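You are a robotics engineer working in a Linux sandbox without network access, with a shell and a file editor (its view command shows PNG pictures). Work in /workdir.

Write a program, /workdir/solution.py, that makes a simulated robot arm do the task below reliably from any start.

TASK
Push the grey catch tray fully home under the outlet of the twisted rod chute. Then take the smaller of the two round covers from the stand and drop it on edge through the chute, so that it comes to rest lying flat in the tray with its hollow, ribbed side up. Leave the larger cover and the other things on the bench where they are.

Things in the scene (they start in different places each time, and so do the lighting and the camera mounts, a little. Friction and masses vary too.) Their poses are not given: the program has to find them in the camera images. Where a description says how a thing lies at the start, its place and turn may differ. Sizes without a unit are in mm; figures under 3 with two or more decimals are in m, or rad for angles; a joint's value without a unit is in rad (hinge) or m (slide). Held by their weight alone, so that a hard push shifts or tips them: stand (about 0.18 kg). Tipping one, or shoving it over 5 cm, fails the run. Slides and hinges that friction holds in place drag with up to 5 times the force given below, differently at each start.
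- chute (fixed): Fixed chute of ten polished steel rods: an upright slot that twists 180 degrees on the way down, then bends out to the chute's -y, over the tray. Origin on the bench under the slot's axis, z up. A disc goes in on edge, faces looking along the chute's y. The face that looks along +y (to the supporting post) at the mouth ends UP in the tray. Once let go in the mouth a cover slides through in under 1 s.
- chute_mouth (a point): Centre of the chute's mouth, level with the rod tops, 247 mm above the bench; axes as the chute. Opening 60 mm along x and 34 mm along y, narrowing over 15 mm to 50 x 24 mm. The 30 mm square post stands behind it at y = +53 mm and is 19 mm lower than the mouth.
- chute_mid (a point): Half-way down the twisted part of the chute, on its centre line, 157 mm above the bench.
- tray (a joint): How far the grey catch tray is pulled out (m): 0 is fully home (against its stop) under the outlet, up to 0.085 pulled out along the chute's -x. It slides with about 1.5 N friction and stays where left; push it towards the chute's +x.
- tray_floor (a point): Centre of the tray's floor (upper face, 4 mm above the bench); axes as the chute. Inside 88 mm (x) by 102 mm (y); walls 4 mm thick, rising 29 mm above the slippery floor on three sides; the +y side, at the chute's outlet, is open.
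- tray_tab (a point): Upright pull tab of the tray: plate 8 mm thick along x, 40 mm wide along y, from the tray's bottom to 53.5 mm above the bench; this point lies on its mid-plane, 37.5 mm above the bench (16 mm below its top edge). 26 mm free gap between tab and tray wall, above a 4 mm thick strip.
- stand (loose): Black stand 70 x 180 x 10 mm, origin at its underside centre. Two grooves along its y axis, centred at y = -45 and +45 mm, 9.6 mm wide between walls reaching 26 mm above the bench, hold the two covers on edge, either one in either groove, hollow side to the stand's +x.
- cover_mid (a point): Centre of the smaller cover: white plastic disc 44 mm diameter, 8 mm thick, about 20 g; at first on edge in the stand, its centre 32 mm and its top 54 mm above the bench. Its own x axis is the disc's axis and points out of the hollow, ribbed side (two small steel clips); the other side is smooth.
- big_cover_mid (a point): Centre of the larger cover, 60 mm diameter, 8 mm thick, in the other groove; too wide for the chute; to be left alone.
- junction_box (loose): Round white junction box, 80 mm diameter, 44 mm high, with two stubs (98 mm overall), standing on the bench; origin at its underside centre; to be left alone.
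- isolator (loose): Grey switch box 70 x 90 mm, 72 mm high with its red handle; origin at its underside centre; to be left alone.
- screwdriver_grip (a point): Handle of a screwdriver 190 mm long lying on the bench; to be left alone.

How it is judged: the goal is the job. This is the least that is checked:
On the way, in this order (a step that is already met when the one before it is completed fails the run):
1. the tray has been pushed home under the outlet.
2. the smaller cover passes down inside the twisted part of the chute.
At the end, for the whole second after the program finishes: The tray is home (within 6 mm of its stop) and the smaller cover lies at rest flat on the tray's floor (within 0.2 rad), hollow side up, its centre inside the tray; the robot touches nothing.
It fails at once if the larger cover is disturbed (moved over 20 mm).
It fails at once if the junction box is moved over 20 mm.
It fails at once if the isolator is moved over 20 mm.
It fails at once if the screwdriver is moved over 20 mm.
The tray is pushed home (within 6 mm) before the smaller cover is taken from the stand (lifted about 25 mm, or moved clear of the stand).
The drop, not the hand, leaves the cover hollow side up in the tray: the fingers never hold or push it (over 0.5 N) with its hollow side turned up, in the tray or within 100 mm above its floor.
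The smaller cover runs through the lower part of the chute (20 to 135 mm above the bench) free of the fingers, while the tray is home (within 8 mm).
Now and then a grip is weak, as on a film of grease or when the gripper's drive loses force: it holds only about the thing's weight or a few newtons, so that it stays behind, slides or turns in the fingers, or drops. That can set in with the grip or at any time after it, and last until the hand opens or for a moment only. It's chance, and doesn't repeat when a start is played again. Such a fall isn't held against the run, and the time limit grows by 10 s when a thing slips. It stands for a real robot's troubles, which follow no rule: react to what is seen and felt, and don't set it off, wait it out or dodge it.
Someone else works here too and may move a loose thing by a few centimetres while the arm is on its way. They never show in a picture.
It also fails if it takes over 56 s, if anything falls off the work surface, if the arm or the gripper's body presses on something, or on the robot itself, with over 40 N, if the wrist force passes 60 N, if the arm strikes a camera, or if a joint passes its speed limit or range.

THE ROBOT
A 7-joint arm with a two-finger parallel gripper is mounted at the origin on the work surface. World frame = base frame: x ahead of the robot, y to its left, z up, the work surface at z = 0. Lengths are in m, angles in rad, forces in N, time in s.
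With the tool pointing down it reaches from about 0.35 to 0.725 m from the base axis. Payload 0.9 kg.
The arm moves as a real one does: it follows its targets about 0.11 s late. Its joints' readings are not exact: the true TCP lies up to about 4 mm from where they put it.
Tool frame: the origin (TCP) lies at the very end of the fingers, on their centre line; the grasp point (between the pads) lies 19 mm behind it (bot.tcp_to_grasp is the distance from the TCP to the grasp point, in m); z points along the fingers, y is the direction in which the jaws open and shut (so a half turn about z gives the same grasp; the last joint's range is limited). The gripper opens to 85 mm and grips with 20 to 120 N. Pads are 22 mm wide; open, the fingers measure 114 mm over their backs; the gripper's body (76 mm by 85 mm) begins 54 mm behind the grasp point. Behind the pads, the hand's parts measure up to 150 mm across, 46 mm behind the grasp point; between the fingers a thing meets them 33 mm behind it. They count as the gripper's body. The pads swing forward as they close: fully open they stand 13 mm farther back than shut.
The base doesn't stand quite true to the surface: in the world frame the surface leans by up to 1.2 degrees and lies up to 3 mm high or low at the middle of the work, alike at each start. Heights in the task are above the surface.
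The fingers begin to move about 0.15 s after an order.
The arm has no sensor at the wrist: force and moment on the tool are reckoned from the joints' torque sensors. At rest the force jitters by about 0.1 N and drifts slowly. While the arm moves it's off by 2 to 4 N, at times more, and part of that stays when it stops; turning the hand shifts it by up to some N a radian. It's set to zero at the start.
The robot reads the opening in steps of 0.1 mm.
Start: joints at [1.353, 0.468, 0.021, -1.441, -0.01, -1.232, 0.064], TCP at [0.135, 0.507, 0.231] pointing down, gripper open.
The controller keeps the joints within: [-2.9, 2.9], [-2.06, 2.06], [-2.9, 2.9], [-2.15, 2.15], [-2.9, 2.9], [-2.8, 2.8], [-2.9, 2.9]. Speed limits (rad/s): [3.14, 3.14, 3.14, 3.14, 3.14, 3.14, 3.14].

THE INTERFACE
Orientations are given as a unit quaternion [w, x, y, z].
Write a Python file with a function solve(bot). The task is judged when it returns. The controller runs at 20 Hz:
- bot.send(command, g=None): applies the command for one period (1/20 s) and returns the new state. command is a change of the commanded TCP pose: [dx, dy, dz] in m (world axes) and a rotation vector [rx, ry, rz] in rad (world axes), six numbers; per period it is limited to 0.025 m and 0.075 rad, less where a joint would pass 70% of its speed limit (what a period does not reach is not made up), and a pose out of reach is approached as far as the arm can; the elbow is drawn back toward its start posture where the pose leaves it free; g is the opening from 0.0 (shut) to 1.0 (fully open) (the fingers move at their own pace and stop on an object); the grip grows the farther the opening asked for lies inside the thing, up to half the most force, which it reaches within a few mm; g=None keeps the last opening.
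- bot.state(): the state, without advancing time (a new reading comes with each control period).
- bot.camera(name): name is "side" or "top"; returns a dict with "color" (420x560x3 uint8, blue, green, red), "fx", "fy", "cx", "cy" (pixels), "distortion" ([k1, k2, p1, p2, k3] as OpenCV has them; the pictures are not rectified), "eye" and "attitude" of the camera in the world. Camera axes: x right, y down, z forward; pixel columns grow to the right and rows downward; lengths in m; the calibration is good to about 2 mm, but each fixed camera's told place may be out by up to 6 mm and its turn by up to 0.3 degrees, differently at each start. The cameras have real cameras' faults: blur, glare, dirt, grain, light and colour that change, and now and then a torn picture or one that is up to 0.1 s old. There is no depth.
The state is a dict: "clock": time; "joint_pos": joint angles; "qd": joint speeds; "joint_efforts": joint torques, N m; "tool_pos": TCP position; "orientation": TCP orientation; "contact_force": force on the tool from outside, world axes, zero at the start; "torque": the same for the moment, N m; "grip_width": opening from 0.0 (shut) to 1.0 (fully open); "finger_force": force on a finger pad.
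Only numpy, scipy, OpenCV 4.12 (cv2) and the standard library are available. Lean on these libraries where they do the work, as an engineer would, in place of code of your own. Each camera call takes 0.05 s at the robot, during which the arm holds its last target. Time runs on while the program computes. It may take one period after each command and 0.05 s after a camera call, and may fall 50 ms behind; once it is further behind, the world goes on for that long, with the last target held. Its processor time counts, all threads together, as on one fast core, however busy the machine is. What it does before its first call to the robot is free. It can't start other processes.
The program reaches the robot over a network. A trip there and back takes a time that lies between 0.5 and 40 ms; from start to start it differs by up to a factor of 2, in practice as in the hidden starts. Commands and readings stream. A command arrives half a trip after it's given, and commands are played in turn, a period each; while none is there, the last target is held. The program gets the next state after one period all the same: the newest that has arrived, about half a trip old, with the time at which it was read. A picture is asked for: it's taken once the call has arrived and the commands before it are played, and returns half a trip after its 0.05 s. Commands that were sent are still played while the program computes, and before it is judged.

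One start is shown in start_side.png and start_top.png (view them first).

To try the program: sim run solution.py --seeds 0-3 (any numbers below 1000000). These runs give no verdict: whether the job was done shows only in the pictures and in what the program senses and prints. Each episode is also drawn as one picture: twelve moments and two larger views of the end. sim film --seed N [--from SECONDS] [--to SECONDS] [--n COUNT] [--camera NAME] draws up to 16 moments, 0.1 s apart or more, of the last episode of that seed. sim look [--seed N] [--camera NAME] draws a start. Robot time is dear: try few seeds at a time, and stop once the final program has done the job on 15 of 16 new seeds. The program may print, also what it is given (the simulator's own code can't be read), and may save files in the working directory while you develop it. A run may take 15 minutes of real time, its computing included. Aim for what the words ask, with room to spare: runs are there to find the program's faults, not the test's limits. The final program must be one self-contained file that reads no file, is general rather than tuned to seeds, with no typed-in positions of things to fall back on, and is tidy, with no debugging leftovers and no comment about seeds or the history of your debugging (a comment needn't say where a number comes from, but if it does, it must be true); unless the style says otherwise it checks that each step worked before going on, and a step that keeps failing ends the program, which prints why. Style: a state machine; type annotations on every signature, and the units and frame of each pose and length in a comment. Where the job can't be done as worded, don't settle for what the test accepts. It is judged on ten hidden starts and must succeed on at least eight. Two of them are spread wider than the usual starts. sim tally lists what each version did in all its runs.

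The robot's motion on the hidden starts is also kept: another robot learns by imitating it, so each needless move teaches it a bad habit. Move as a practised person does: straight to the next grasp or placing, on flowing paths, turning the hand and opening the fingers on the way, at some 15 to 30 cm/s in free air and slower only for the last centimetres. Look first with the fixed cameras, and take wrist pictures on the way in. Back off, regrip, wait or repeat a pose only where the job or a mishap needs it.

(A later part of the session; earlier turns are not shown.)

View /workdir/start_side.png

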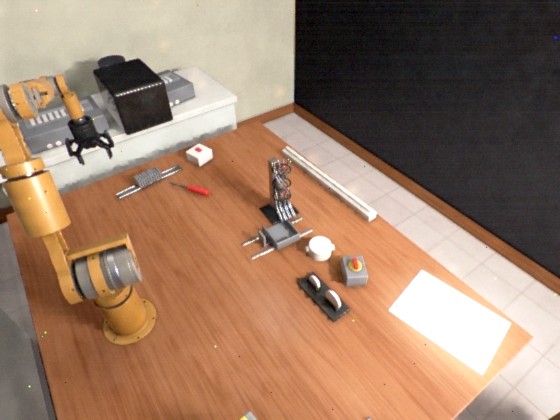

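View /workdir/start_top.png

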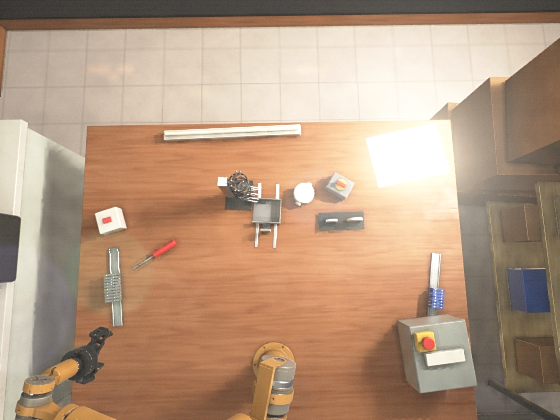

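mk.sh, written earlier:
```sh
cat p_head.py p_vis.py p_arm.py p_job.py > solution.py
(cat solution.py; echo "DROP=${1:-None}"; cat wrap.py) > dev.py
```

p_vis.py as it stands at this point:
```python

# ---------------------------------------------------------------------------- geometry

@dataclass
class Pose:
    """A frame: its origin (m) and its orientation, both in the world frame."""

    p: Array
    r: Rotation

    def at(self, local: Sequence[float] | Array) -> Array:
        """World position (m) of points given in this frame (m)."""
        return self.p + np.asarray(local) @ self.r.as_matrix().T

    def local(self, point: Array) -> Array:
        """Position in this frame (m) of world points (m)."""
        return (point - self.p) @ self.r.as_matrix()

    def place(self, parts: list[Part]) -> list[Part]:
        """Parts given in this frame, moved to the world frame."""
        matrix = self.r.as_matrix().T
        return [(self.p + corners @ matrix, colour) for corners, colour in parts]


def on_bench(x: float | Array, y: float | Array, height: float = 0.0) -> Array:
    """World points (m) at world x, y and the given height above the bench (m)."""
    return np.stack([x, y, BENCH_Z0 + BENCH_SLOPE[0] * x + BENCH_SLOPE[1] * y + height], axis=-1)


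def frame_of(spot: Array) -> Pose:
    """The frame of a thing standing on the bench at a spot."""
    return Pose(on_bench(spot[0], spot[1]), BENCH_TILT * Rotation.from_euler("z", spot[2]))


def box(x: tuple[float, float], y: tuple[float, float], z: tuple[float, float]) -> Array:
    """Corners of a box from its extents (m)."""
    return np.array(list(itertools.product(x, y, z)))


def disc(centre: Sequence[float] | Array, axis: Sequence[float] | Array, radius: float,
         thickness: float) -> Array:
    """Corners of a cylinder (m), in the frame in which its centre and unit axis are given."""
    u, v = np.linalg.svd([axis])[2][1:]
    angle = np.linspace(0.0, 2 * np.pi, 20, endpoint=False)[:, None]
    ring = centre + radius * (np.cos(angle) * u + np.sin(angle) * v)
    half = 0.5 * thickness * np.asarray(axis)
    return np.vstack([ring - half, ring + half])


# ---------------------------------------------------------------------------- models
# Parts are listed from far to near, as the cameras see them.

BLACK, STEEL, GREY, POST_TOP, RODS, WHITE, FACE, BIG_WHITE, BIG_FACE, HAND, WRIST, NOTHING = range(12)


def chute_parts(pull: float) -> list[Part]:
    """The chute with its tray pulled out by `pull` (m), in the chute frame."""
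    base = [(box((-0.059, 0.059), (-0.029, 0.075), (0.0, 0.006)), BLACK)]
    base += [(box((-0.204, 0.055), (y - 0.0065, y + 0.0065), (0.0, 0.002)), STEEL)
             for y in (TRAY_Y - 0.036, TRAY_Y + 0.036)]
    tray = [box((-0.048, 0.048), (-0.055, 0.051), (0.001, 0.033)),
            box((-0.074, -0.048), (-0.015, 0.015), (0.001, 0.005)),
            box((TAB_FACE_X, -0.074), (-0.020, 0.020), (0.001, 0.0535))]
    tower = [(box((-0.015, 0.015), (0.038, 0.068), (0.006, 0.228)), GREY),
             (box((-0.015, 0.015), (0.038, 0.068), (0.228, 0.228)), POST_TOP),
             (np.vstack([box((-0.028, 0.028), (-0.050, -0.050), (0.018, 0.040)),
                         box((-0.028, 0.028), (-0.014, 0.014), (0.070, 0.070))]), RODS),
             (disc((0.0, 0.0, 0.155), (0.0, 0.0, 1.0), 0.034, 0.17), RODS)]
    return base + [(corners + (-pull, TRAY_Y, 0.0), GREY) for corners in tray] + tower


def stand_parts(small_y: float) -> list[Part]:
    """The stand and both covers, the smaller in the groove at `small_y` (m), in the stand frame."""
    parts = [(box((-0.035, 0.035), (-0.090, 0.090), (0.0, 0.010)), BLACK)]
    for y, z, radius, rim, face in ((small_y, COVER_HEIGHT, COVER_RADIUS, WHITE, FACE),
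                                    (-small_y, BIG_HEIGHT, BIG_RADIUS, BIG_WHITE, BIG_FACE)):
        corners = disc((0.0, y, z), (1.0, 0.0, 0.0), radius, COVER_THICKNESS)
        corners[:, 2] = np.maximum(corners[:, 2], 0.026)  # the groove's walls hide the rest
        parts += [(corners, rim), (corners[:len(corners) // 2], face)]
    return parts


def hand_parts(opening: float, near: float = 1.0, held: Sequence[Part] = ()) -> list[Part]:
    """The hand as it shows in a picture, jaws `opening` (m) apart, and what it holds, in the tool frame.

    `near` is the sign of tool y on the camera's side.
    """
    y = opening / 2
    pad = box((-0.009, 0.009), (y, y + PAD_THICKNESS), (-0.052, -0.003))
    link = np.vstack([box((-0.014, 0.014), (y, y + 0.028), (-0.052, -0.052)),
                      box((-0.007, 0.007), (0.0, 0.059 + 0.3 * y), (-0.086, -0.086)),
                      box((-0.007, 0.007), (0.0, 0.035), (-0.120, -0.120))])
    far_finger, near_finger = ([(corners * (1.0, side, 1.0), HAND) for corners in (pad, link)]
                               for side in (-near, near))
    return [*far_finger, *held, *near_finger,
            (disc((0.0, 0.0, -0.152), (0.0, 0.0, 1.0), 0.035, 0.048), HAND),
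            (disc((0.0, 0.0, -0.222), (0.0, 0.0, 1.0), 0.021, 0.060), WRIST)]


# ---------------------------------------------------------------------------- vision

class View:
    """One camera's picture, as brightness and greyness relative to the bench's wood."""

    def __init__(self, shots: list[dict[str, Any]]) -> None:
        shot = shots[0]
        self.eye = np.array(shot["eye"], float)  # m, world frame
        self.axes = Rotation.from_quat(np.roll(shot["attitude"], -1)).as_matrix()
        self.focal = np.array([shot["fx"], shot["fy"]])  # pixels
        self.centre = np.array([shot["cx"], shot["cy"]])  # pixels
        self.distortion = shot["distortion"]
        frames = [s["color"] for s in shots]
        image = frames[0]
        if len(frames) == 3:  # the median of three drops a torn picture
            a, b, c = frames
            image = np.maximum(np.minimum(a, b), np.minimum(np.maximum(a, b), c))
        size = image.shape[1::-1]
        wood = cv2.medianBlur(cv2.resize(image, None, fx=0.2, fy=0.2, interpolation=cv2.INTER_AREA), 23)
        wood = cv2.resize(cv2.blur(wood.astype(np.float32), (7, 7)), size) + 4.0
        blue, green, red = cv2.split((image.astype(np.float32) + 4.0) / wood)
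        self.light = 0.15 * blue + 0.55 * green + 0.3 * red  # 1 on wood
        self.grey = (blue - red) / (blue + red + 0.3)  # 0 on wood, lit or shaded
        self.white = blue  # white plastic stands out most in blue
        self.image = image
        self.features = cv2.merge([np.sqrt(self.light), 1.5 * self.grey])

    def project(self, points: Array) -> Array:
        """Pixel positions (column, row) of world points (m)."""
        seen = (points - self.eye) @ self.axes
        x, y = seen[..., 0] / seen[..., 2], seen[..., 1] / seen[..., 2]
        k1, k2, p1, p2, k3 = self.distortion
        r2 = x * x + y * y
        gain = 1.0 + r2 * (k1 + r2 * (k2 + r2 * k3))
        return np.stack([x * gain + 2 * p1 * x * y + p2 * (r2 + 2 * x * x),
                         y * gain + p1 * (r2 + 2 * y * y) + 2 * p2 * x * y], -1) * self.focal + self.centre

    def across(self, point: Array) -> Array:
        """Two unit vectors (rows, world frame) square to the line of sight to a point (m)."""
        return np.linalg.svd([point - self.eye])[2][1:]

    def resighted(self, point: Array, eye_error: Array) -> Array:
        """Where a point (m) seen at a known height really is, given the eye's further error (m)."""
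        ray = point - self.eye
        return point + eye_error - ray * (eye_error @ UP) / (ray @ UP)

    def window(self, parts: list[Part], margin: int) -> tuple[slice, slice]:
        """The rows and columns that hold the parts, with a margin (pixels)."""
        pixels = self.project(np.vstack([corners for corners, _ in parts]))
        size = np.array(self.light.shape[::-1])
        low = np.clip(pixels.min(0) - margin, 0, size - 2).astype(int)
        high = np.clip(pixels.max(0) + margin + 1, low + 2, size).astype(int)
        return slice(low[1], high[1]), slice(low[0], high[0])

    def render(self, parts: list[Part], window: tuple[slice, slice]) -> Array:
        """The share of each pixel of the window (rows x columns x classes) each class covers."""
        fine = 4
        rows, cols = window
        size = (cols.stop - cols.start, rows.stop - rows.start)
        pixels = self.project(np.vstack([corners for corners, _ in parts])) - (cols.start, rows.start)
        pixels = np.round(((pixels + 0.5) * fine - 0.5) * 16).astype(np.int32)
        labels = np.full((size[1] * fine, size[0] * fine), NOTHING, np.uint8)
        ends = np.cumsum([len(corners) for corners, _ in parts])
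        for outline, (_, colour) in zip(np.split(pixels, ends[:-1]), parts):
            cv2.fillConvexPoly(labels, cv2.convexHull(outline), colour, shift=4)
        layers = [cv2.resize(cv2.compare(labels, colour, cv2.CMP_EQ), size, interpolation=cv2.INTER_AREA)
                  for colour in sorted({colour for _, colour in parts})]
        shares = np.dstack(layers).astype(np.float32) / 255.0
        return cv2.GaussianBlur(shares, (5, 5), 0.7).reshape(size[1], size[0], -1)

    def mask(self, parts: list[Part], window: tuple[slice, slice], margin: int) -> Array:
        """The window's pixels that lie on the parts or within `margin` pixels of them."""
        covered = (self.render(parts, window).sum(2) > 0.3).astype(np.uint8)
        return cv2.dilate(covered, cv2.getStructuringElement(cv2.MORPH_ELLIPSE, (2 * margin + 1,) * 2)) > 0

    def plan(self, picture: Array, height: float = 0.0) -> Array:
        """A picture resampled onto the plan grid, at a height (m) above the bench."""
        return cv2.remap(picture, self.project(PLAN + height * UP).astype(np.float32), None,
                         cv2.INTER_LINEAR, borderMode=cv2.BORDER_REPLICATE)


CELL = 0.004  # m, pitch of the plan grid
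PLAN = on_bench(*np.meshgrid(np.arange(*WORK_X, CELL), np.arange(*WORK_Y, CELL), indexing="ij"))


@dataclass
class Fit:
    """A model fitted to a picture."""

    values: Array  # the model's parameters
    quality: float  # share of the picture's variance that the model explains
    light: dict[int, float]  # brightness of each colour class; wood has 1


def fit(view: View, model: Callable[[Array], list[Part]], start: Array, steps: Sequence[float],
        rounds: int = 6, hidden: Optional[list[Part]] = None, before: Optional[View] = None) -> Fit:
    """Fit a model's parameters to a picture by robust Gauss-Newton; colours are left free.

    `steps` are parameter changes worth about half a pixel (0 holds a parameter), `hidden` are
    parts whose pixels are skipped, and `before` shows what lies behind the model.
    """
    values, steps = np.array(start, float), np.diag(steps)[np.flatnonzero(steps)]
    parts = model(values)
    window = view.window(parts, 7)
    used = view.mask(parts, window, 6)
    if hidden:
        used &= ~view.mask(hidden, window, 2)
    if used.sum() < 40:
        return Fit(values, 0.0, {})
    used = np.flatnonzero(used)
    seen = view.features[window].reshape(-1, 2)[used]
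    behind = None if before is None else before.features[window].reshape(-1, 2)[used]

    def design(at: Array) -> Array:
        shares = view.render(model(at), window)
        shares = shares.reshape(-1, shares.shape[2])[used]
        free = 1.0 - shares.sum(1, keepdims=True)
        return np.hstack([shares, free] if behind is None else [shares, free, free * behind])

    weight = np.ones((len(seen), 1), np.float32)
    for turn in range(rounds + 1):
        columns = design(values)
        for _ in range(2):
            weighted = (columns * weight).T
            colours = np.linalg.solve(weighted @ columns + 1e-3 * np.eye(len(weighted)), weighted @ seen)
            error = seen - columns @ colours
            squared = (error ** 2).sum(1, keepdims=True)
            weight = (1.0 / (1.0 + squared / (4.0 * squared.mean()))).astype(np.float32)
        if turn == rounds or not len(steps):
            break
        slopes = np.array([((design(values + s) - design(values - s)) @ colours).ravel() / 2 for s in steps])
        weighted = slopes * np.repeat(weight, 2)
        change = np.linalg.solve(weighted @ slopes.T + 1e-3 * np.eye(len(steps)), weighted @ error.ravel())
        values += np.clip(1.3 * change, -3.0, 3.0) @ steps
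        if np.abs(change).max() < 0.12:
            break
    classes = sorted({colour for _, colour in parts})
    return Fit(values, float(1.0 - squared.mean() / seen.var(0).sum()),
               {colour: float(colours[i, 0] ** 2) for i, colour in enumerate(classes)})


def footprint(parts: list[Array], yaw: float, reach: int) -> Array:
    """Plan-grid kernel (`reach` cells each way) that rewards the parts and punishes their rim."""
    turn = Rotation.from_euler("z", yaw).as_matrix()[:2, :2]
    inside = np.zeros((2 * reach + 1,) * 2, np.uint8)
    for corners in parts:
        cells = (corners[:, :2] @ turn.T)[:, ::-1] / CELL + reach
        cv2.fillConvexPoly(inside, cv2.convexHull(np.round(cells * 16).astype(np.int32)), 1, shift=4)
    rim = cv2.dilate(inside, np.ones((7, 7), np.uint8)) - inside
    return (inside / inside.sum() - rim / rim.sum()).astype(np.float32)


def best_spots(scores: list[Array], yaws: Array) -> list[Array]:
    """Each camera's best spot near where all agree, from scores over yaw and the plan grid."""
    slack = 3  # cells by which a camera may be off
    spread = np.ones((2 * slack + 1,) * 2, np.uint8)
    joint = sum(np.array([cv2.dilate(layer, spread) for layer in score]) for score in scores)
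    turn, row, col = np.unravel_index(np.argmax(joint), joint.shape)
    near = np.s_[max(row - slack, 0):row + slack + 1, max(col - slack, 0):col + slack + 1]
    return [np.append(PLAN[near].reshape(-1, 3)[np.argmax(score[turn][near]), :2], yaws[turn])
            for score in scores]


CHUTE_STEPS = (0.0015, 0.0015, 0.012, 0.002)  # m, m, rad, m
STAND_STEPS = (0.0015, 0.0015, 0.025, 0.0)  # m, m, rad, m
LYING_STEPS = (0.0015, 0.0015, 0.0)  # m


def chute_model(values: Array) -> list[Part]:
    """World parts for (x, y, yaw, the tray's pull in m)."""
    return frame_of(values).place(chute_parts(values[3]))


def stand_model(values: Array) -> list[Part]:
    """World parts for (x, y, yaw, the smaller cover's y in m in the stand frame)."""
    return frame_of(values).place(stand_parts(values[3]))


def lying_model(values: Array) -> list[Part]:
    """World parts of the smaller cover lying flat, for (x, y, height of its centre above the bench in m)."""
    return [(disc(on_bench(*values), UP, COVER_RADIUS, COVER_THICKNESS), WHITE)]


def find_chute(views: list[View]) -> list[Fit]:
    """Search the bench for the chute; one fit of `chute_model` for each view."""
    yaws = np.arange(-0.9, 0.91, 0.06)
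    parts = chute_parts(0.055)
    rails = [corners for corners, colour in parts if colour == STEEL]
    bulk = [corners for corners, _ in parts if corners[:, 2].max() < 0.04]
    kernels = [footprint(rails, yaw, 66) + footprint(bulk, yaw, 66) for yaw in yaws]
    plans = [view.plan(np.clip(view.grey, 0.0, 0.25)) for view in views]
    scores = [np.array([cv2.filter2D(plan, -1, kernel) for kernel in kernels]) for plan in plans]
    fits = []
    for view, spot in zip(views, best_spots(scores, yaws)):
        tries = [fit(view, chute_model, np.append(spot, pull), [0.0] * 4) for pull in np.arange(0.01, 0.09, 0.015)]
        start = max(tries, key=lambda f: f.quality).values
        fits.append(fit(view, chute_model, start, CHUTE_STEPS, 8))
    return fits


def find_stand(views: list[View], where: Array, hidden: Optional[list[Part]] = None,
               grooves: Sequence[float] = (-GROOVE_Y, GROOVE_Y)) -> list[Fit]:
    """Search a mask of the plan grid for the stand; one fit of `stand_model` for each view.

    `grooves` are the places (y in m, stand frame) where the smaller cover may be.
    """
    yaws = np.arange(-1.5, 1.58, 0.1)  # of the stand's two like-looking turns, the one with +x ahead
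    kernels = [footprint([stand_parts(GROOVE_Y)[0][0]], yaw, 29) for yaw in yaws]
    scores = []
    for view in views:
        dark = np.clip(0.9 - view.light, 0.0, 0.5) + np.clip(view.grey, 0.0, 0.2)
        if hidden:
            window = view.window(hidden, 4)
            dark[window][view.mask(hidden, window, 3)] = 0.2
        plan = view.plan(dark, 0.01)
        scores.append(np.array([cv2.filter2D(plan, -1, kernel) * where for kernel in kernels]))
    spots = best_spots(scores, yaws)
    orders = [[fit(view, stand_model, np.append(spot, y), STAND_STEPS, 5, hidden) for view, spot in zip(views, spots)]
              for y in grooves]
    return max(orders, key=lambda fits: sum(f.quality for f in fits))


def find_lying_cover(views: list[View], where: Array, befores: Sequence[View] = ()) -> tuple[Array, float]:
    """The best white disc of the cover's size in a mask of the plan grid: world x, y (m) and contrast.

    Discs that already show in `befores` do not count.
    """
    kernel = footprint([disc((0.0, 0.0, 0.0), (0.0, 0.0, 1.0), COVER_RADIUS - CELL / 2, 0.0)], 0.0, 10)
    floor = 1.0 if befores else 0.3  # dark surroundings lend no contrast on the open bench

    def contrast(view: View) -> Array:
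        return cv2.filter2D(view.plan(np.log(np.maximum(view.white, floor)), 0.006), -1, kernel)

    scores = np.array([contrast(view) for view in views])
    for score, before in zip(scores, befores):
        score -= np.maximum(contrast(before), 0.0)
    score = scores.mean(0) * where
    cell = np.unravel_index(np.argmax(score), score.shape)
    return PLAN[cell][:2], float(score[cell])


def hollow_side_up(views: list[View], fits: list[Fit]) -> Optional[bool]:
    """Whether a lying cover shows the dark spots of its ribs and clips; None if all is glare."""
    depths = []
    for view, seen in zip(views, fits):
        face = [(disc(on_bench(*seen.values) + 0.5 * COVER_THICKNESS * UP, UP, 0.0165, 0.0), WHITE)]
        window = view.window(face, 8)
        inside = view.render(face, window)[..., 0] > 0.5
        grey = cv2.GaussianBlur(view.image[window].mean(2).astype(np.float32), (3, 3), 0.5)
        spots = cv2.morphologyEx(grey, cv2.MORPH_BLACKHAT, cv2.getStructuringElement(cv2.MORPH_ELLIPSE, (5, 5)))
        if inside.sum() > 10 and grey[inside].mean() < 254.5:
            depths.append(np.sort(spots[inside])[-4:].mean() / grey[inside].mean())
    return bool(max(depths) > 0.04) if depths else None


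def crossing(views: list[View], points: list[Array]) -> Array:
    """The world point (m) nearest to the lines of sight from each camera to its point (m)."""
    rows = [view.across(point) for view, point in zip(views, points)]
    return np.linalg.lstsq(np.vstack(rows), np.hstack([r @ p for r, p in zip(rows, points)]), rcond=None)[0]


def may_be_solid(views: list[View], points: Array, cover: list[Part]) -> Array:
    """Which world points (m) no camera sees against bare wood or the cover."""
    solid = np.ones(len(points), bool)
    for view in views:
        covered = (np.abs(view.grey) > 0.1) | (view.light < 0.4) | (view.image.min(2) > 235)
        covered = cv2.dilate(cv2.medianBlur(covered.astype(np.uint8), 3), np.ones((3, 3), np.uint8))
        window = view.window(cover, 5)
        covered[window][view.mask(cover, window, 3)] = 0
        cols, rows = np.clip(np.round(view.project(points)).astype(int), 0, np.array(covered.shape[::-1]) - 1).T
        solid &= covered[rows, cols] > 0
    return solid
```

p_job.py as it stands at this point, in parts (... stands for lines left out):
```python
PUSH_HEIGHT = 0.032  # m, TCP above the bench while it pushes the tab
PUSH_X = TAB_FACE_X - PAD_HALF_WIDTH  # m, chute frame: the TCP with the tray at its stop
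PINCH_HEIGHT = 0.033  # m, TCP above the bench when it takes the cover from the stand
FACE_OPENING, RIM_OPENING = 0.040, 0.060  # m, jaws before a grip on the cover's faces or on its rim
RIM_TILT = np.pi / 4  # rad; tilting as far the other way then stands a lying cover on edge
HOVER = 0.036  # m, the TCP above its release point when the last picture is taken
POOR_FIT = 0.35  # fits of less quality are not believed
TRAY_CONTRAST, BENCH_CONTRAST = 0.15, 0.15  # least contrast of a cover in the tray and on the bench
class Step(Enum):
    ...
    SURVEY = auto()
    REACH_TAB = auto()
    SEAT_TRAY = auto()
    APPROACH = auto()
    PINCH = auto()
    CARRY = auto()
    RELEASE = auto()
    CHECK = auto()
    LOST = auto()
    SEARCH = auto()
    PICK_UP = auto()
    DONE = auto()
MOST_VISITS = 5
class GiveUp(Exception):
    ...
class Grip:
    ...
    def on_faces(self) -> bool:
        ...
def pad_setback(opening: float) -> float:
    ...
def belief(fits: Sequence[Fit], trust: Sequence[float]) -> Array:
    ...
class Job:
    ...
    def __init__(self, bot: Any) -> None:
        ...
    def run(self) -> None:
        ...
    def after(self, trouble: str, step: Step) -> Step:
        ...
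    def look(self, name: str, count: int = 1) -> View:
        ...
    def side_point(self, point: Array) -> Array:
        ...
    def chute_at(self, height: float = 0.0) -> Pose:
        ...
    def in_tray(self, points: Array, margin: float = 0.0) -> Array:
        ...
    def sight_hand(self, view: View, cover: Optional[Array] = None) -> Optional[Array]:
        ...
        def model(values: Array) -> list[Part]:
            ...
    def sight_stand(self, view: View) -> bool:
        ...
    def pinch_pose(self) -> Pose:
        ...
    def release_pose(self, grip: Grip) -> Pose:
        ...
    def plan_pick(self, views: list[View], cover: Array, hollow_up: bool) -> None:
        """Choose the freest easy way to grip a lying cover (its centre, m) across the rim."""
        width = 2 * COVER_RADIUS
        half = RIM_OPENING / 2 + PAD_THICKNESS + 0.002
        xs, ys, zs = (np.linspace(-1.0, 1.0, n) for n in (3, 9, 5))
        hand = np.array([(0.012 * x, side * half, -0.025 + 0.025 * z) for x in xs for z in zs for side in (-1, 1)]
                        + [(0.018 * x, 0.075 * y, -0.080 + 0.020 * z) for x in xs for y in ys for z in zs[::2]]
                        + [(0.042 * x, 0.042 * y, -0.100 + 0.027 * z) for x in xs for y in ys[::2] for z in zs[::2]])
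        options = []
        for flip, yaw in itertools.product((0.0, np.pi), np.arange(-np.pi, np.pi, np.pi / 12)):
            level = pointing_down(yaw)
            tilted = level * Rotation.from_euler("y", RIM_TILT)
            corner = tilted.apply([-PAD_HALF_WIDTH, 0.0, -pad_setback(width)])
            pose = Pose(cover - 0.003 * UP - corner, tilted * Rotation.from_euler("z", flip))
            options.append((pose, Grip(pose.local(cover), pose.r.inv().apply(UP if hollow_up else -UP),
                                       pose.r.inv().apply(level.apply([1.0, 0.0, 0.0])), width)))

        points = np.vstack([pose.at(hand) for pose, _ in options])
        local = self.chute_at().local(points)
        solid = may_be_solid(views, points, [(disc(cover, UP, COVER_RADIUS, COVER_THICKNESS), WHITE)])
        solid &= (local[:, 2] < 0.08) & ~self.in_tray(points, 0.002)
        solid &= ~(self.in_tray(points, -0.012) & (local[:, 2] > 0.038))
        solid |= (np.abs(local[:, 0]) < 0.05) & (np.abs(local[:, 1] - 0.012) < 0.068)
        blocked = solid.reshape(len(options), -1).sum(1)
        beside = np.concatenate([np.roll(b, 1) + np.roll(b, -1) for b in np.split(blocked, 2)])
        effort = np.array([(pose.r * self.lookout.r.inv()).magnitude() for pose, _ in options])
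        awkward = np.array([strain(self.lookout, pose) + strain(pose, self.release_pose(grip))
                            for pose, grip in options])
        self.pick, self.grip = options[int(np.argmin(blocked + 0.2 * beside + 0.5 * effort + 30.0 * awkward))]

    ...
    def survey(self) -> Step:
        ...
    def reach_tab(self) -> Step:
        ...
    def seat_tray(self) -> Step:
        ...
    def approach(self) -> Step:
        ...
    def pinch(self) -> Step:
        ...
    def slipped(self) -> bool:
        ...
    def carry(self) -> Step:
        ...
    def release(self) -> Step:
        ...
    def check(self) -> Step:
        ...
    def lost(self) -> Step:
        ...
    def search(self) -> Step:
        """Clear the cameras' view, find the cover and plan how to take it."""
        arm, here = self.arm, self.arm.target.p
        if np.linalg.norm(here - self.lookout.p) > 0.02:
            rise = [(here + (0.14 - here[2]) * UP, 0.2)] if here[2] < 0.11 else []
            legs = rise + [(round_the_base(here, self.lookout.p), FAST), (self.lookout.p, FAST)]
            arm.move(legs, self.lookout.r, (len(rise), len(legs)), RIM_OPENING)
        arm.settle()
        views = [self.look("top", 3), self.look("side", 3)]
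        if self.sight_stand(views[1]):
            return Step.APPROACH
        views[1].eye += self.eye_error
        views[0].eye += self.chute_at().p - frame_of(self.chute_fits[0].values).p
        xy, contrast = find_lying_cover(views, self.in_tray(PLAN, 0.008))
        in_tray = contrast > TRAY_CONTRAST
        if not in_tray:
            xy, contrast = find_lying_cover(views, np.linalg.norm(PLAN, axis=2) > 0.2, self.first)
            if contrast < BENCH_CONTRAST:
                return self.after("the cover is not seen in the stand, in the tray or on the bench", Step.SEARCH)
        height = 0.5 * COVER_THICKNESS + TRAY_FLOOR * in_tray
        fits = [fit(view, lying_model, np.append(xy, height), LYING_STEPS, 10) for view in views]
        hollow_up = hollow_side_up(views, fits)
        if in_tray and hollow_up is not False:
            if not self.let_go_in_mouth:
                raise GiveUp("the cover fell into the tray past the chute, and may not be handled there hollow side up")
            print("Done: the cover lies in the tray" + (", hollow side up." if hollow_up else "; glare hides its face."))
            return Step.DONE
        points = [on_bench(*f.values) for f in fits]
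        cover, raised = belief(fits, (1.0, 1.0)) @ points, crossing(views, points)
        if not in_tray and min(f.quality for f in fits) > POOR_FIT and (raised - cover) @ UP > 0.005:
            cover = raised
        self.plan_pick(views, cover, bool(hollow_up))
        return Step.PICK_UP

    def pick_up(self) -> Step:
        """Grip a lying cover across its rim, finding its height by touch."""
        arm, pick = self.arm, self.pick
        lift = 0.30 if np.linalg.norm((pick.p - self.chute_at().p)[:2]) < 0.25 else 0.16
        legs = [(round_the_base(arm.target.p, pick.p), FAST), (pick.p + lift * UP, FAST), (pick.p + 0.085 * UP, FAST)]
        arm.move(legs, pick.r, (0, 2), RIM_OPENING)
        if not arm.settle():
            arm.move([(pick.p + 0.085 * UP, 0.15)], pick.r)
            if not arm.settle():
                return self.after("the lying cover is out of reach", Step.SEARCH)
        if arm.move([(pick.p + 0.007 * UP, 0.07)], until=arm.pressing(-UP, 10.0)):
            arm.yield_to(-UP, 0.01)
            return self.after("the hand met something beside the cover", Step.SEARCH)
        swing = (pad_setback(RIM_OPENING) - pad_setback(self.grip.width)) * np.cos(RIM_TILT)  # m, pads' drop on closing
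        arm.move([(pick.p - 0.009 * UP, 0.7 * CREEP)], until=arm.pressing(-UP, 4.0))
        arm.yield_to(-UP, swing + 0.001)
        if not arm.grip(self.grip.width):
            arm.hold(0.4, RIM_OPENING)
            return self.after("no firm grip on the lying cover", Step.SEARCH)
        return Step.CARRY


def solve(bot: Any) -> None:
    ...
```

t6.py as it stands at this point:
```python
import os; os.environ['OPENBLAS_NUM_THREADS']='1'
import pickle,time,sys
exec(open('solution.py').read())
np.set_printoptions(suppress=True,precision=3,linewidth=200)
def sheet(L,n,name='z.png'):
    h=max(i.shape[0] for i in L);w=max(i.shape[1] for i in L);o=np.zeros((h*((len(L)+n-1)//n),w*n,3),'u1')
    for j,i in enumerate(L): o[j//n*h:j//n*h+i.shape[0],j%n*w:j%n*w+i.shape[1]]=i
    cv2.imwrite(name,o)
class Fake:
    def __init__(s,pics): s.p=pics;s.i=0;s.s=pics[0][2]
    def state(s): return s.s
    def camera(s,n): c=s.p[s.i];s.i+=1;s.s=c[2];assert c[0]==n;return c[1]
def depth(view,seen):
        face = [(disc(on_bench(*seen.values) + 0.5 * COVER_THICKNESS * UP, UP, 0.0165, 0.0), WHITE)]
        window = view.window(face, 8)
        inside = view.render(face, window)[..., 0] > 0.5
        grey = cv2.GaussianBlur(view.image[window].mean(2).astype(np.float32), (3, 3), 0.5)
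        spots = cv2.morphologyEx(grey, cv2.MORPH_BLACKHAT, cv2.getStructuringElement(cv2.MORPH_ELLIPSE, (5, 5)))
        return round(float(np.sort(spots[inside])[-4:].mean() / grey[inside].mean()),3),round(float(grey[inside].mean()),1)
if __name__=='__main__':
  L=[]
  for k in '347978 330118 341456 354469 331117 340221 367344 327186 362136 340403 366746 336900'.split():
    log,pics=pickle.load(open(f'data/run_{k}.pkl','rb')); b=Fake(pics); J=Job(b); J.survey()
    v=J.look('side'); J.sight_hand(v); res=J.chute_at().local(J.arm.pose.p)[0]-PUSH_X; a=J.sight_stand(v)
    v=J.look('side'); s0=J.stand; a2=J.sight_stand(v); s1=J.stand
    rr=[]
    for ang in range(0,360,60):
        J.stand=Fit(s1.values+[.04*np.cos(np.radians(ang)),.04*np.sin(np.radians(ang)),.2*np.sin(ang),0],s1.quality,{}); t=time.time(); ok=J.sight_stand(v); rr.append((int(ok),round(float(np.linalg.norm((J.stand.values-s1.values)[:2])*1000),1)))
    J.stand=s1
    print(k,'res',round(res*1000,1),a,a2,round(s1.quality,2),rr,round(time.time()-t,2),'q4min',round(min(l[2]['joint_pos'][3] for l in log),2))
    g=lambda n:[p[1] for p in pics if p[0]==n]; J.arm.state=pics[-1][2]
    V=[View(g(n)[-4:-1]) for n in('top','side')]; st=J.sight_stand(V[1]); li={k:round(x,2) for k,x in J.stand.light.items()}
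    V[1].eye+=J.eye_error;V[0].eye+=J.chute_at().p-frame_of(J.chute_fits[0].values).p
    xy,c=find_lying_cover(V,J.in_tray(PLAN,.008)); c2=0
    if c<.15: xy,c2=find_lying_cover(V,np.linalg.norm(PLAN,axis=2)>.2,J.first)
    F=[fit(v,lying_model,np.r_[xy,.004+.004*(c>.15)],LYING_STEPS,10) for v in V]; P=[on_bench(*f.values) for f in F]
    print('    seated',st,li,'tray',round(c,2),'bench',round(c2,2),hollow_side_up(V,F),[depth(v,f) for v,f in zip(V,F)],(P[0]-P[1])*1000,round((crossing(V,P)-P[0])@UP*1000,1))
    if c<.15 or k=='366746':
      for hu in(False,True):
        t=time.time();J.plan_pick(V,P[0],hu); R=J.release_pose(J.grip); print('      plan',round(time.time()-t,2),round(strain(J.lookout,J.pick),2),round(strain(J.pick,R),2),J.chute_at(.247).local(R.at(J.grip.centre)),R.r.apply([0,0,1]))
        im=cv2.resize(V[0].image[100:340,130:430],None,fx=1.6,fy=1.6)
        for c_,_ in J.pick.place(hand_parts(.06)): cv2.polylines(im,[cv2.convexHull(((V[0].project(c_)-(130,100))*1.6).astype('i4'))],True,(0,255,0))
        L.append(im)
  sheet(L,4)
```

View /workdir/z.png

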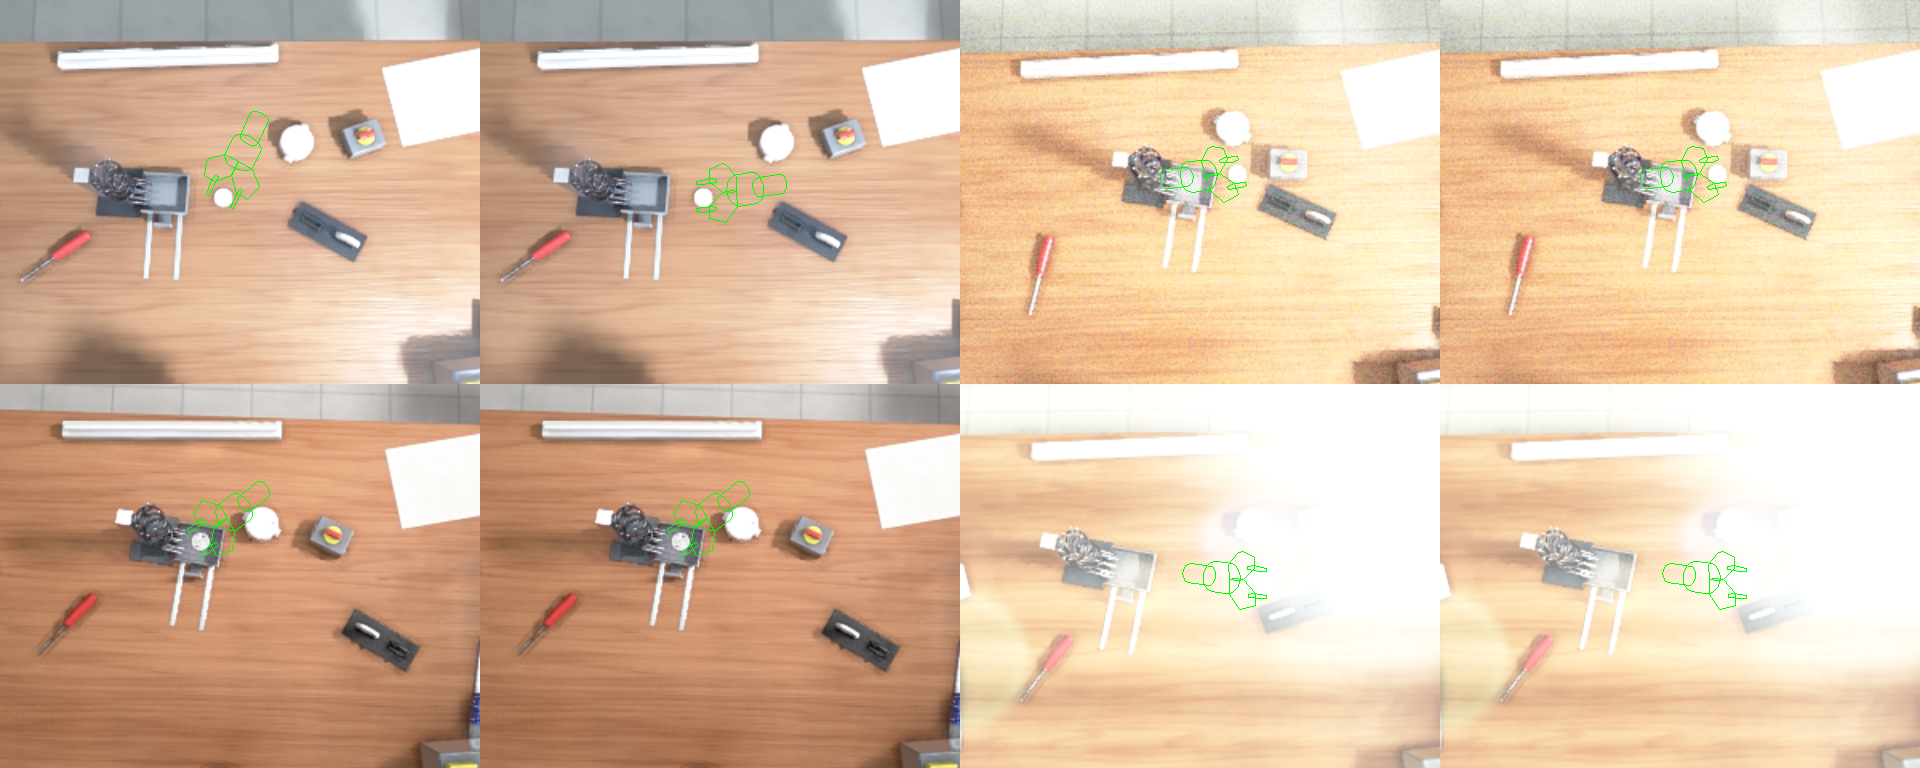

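```bash
cd /workdir; cat > sub.py <<'E'
def sub(f,*prs):
    s=open(f).read()
    for a,b in prs:
        assert a in s,a
        s=s.replace(a,b)
    open(f,'w').write(s)
E
python3 - <<'E'
from sub import sub
s=open('p_vis.py').read()
a=s.index('    kernel = footprint([disc((0.0, 0.0, 0.0)');b=s.index('    scores = np.array([contrast(view)')
s=s[:a]+'''    rows, cols = np.mgrid[-8:9, -8:9] * CELL
    radius, sector = np.hypot(rows, cols), (np.arctan2(rows, cols) // (np.pi / 4)) % 8
    kernels = []
    for k in range(8):
        inner = (sector == k) & (radius < COVER_RADIUS - 0.002)
        outer = (sector == k) & (np.abs(radius - COVER_RADIUS - 0.006) < 0.004)
        kernels.append((inner / inner.sum() - outer / outer.sum()).astype(np.float32))

    def contrast(view: View) -> Array:
        """How much whiter than its surroundings a disc is, along the weaker half of its edge."""
        plan = view.plan(np.log(view.white), 0.006)
        return np.sort([cv2.filter2D(plan, -1, kernel) for kernel in kernels], axis=0)[1:4].mean(0)

'''+s[b:]
open('p_vis.py','w').write(s)
sub('p_vis.py',("STAND_STEPS, 5, hidden","STAND_STEPS, 8, hidden"),("    score = scores.mean(0) * where","    score = np.maximum(scores, 0.0).mean(0) * where"))
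sub('p_job.py',("for y in ys[::2] for z in zs[::2]])","for y in ys[::2] for z in zs[::2]]\n                        + [(0.05 * x, 0.05 * y, -0.26 + 0.1 * z) for x in xs for y in xs for z in zs])"),
("np.abs(local[:, 1] - 0.012) < 0.068)","np.abs(local[:, 1] - 0.012) < 0.068) & (local[:, 2] < 0.27)"),
("belief(fits, (1.0, 1.0)) @ points","belief(fits, (8.0 if in_tray else 1.0, 1.0)) @ points"),("@ UP > 0.005:","@ UP > 0.007:"),("pick.p + 0.007 * UP","pick.p + 0.010 * UP"),("pick.p - 0.009 * UP","pick.p - 0.012 * UP"))
sub('t6.py',("for ang in range(0,360,60)","for ang in range(0,360,120)"))
E
sh mk.sh; python3 t6.py
```

View /workdir/z.png

```text
347978 res 0.7 True True 0.77 [(1, 0.3), (1, 0.3), (1, 0.3)] 0.24 q4min -1.96
    seated False {0: 0.44, 5: 0.47, 6: 0.18, 7: 2.37, 8: 0.81} tray 0.28 bench 0 True [(0.077, 164.3), (0.112, 180.0)] [ 7.192 -8.105  0.088] 6.5
330118 res -2.0 True True 0.84 [(1, 0.2), (1, 0.2), (1, 0.2)] 0.22 q4min -1.88
    seated False {0: 0.43, 5: 0.37, 6: 0.28, 7: 1.95, 8: 1.92} tray 0.39 bench 0 True [(0.238, 220.5), (0.167, 126.8)] [-1.559  1.711 -0.019] -1.3
341456 res -1.1 True True 0.84 [(1, 0.0), (1, 0.0), (1, 0.0)] 0.23 q4min -1.83
    seated False {0: 0.45, 5: 0.47, 6: 0.14, 7: 2.22, 8: 1.04} tray 0.41 bench 0 True [(0.147, 203.2), (0.147, 212.2)] [-0.812 -4.278 -0.02 ] 5.2
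354469 res -0.8 True True 0.73 [(1, 0.1), (1, 0.1), (1, 0.1)] 0.23 q4min -1.84
    seated False {0: 0.49, 5: 0.57, 6: 0.09, 7: 2.65, 8: 0.92} tray 0.28 bench 0 True [(0.124, 195.9), (0.035, 177.6)] [  1.672 -10.094   0.004] 10.4
331117 res 1.6 True True 0.65 [(1, 0.0), (1, 0.0), (1, 0.0)] 0.2 q4min -1.91
    seated False {0: 0.36, 5: 0.49, 6: 0.2, 7: 2.18, 8: 1.36} tray 0.07 bench 0.71 False [(0.015, 246.5), (0.001, 228.1)] [-1.668 -2.054 -0.028] 3.1
      plan 0.06 0.07 0.04 [ 0.    -0.     0.022] [ 0.126  0.699 -0.704]
      plan 0.06 0.07 0.04 [-0.    -0.     0.039] [ 0.287 -0.762 -0.581]
340221 res 0.2 True True 0.9 [(1, 0.0), (1, 0.0), (1, 0.0)] 0.2 q4min -1.94
    seated False {0: 0.49, 5: 0.38, 6: 0.33, 7: 1.36, 8: 1.5} tray 0.07 bench 0.45 None [(0.0, 255.0), (0.0, 255.0)] [-1.795 -1.205 -0.028] 2.2
      plan 0.05 0.0 0.0 [ 0.    -0.     0.022] [ 0.053  0.707 -0.705]
      plan 0.05 0.0 0.0 [0.    0.    0.028] [ 0.094 -0.712 -0.696]
367344 res -0.7 True True 0.72 [(1, 0.1), (1, 0.1), (1, 0.1)] 0.23 q4min -2.0
    seated False {0: 0.28, 5: 0.48, 6: 0.12, 7: 2.49, 8: 0.64} tray 0.14 bench 0.81 False [(0.005, 254.2), (0.007, 143.3)] [-0.238 -6.536 -0.017] 7.8
      plan 0.05 0.0 0.0 [ 0.    -0.     0.022] [ 0.018  0.708 -0.706]
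      plan 0.05 0.0 0.0 [0.    0.    0.027] [ 0.115 -0.707 -0.698]
327186 res 1.3 True True 0.82 [(1, 0.1), (1, 0.1), (1, 0.1)] 0.22 q4min -1.86
    seated False {0: 0.59, 5: 0.63, 6: 0.24, 7: 1.8, 8: 0.85} tray 0.07 bench 0.65 True [(0.115, 228.0), (0.064, 252.9)] [-2.511 -2.849 -0.042] 4.8
      plan 0.06 0.0 0.0 [0.    0.    0.022] [ 0.069  0.706 -0.705]
      plan 0.05 0.0 0.3 [ 0.    -0.     0.037] [ 0.3   -0.733 -0.611]
362136 res 1.0 True True 0.85 [(1, 0.1), (1, 0.1), (1, 0.1)] 0.23 q4min -2.05
    seated False {0: 0.54, 5: 0.58, 6: 0.3, 7: 1.62, 8: 0.79} tray 0.11 bench 0.57 True [(0.147, 183.6), (0.024, 251.0)] [-2.106 -0.904 -0.032] 2.0
      plan 0.05 0.0 0.0 [0.    0.    0.022] [-0.127  0.695 -0.708]
      plan 0.06 0.0 0.0 [-0.     0.     0.024] [ 0.189 -0.684 -0.705]
340403 res 0.6 True True 0.87 [(1, 0.1), (1, 0.1), (1, 0.1)] 0.19 q4min -2.02
    seated False {0: 0.61, 5: 0.46, 6: 0.37, 7: 1.68, 8: 0.79} tray 0.05 bench 0.41 None [(0.0, 255.0), (0.0, 254.8)] [-1.253 -2.977 -0.024] 4.3
      plan 0.05 0.0 0.0 [ 0.    -0.     0.022] [ 0.127  0.699 -0.704]
      plan 0.05 0.0 0.0 [ 0.    -0.     0.022] [-0.107 -0.696 -0.71 ]
366746 res 2.1 True True 0.87 [(1, 8.1), (1, 8.1), (1, 8.1)] 0.25 q4min -1.94
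    seated False {0: 0.54, 5: 0.42, 6: 0.28, 7: 2.08, 8: 1.09} tray 0.4 bench 0 True [(0.195, 230.5), (0.115, 193.7)] [-1.59  -4.856 -0.033] 6.4
      plan 0.05 0.0 0.0 [ 0.    -0.     0.022] [ 0.101  0.703 -0.704]
      plan 0.05 0.0 0.0 [-0.    0.    0.03] [ 0.086 -0.721 -0.687]
336900 res 1.7 True True 0.88 [(1, 0.1), (1, 0.1), (1, 0.1)] 0.22 q4min -1.86
    seated False {0: 0.58, 5: 0.62, 6: 0.39, 7: 1.51, 8: 1.35} tray 0.08 bench 0.25 None [(0.0, 255.0), (0.0, 255.0)] [-4.543  5.698 -0.054] -4.8
      plan 0.06 0.0 0.0 [0.    0.    0.022] [ 0.133  0.698 -0.704]
      plan 0.05 0.0 0.0 [0.    0.    0.038] [ 0.256 -0.76  -0.597]
```

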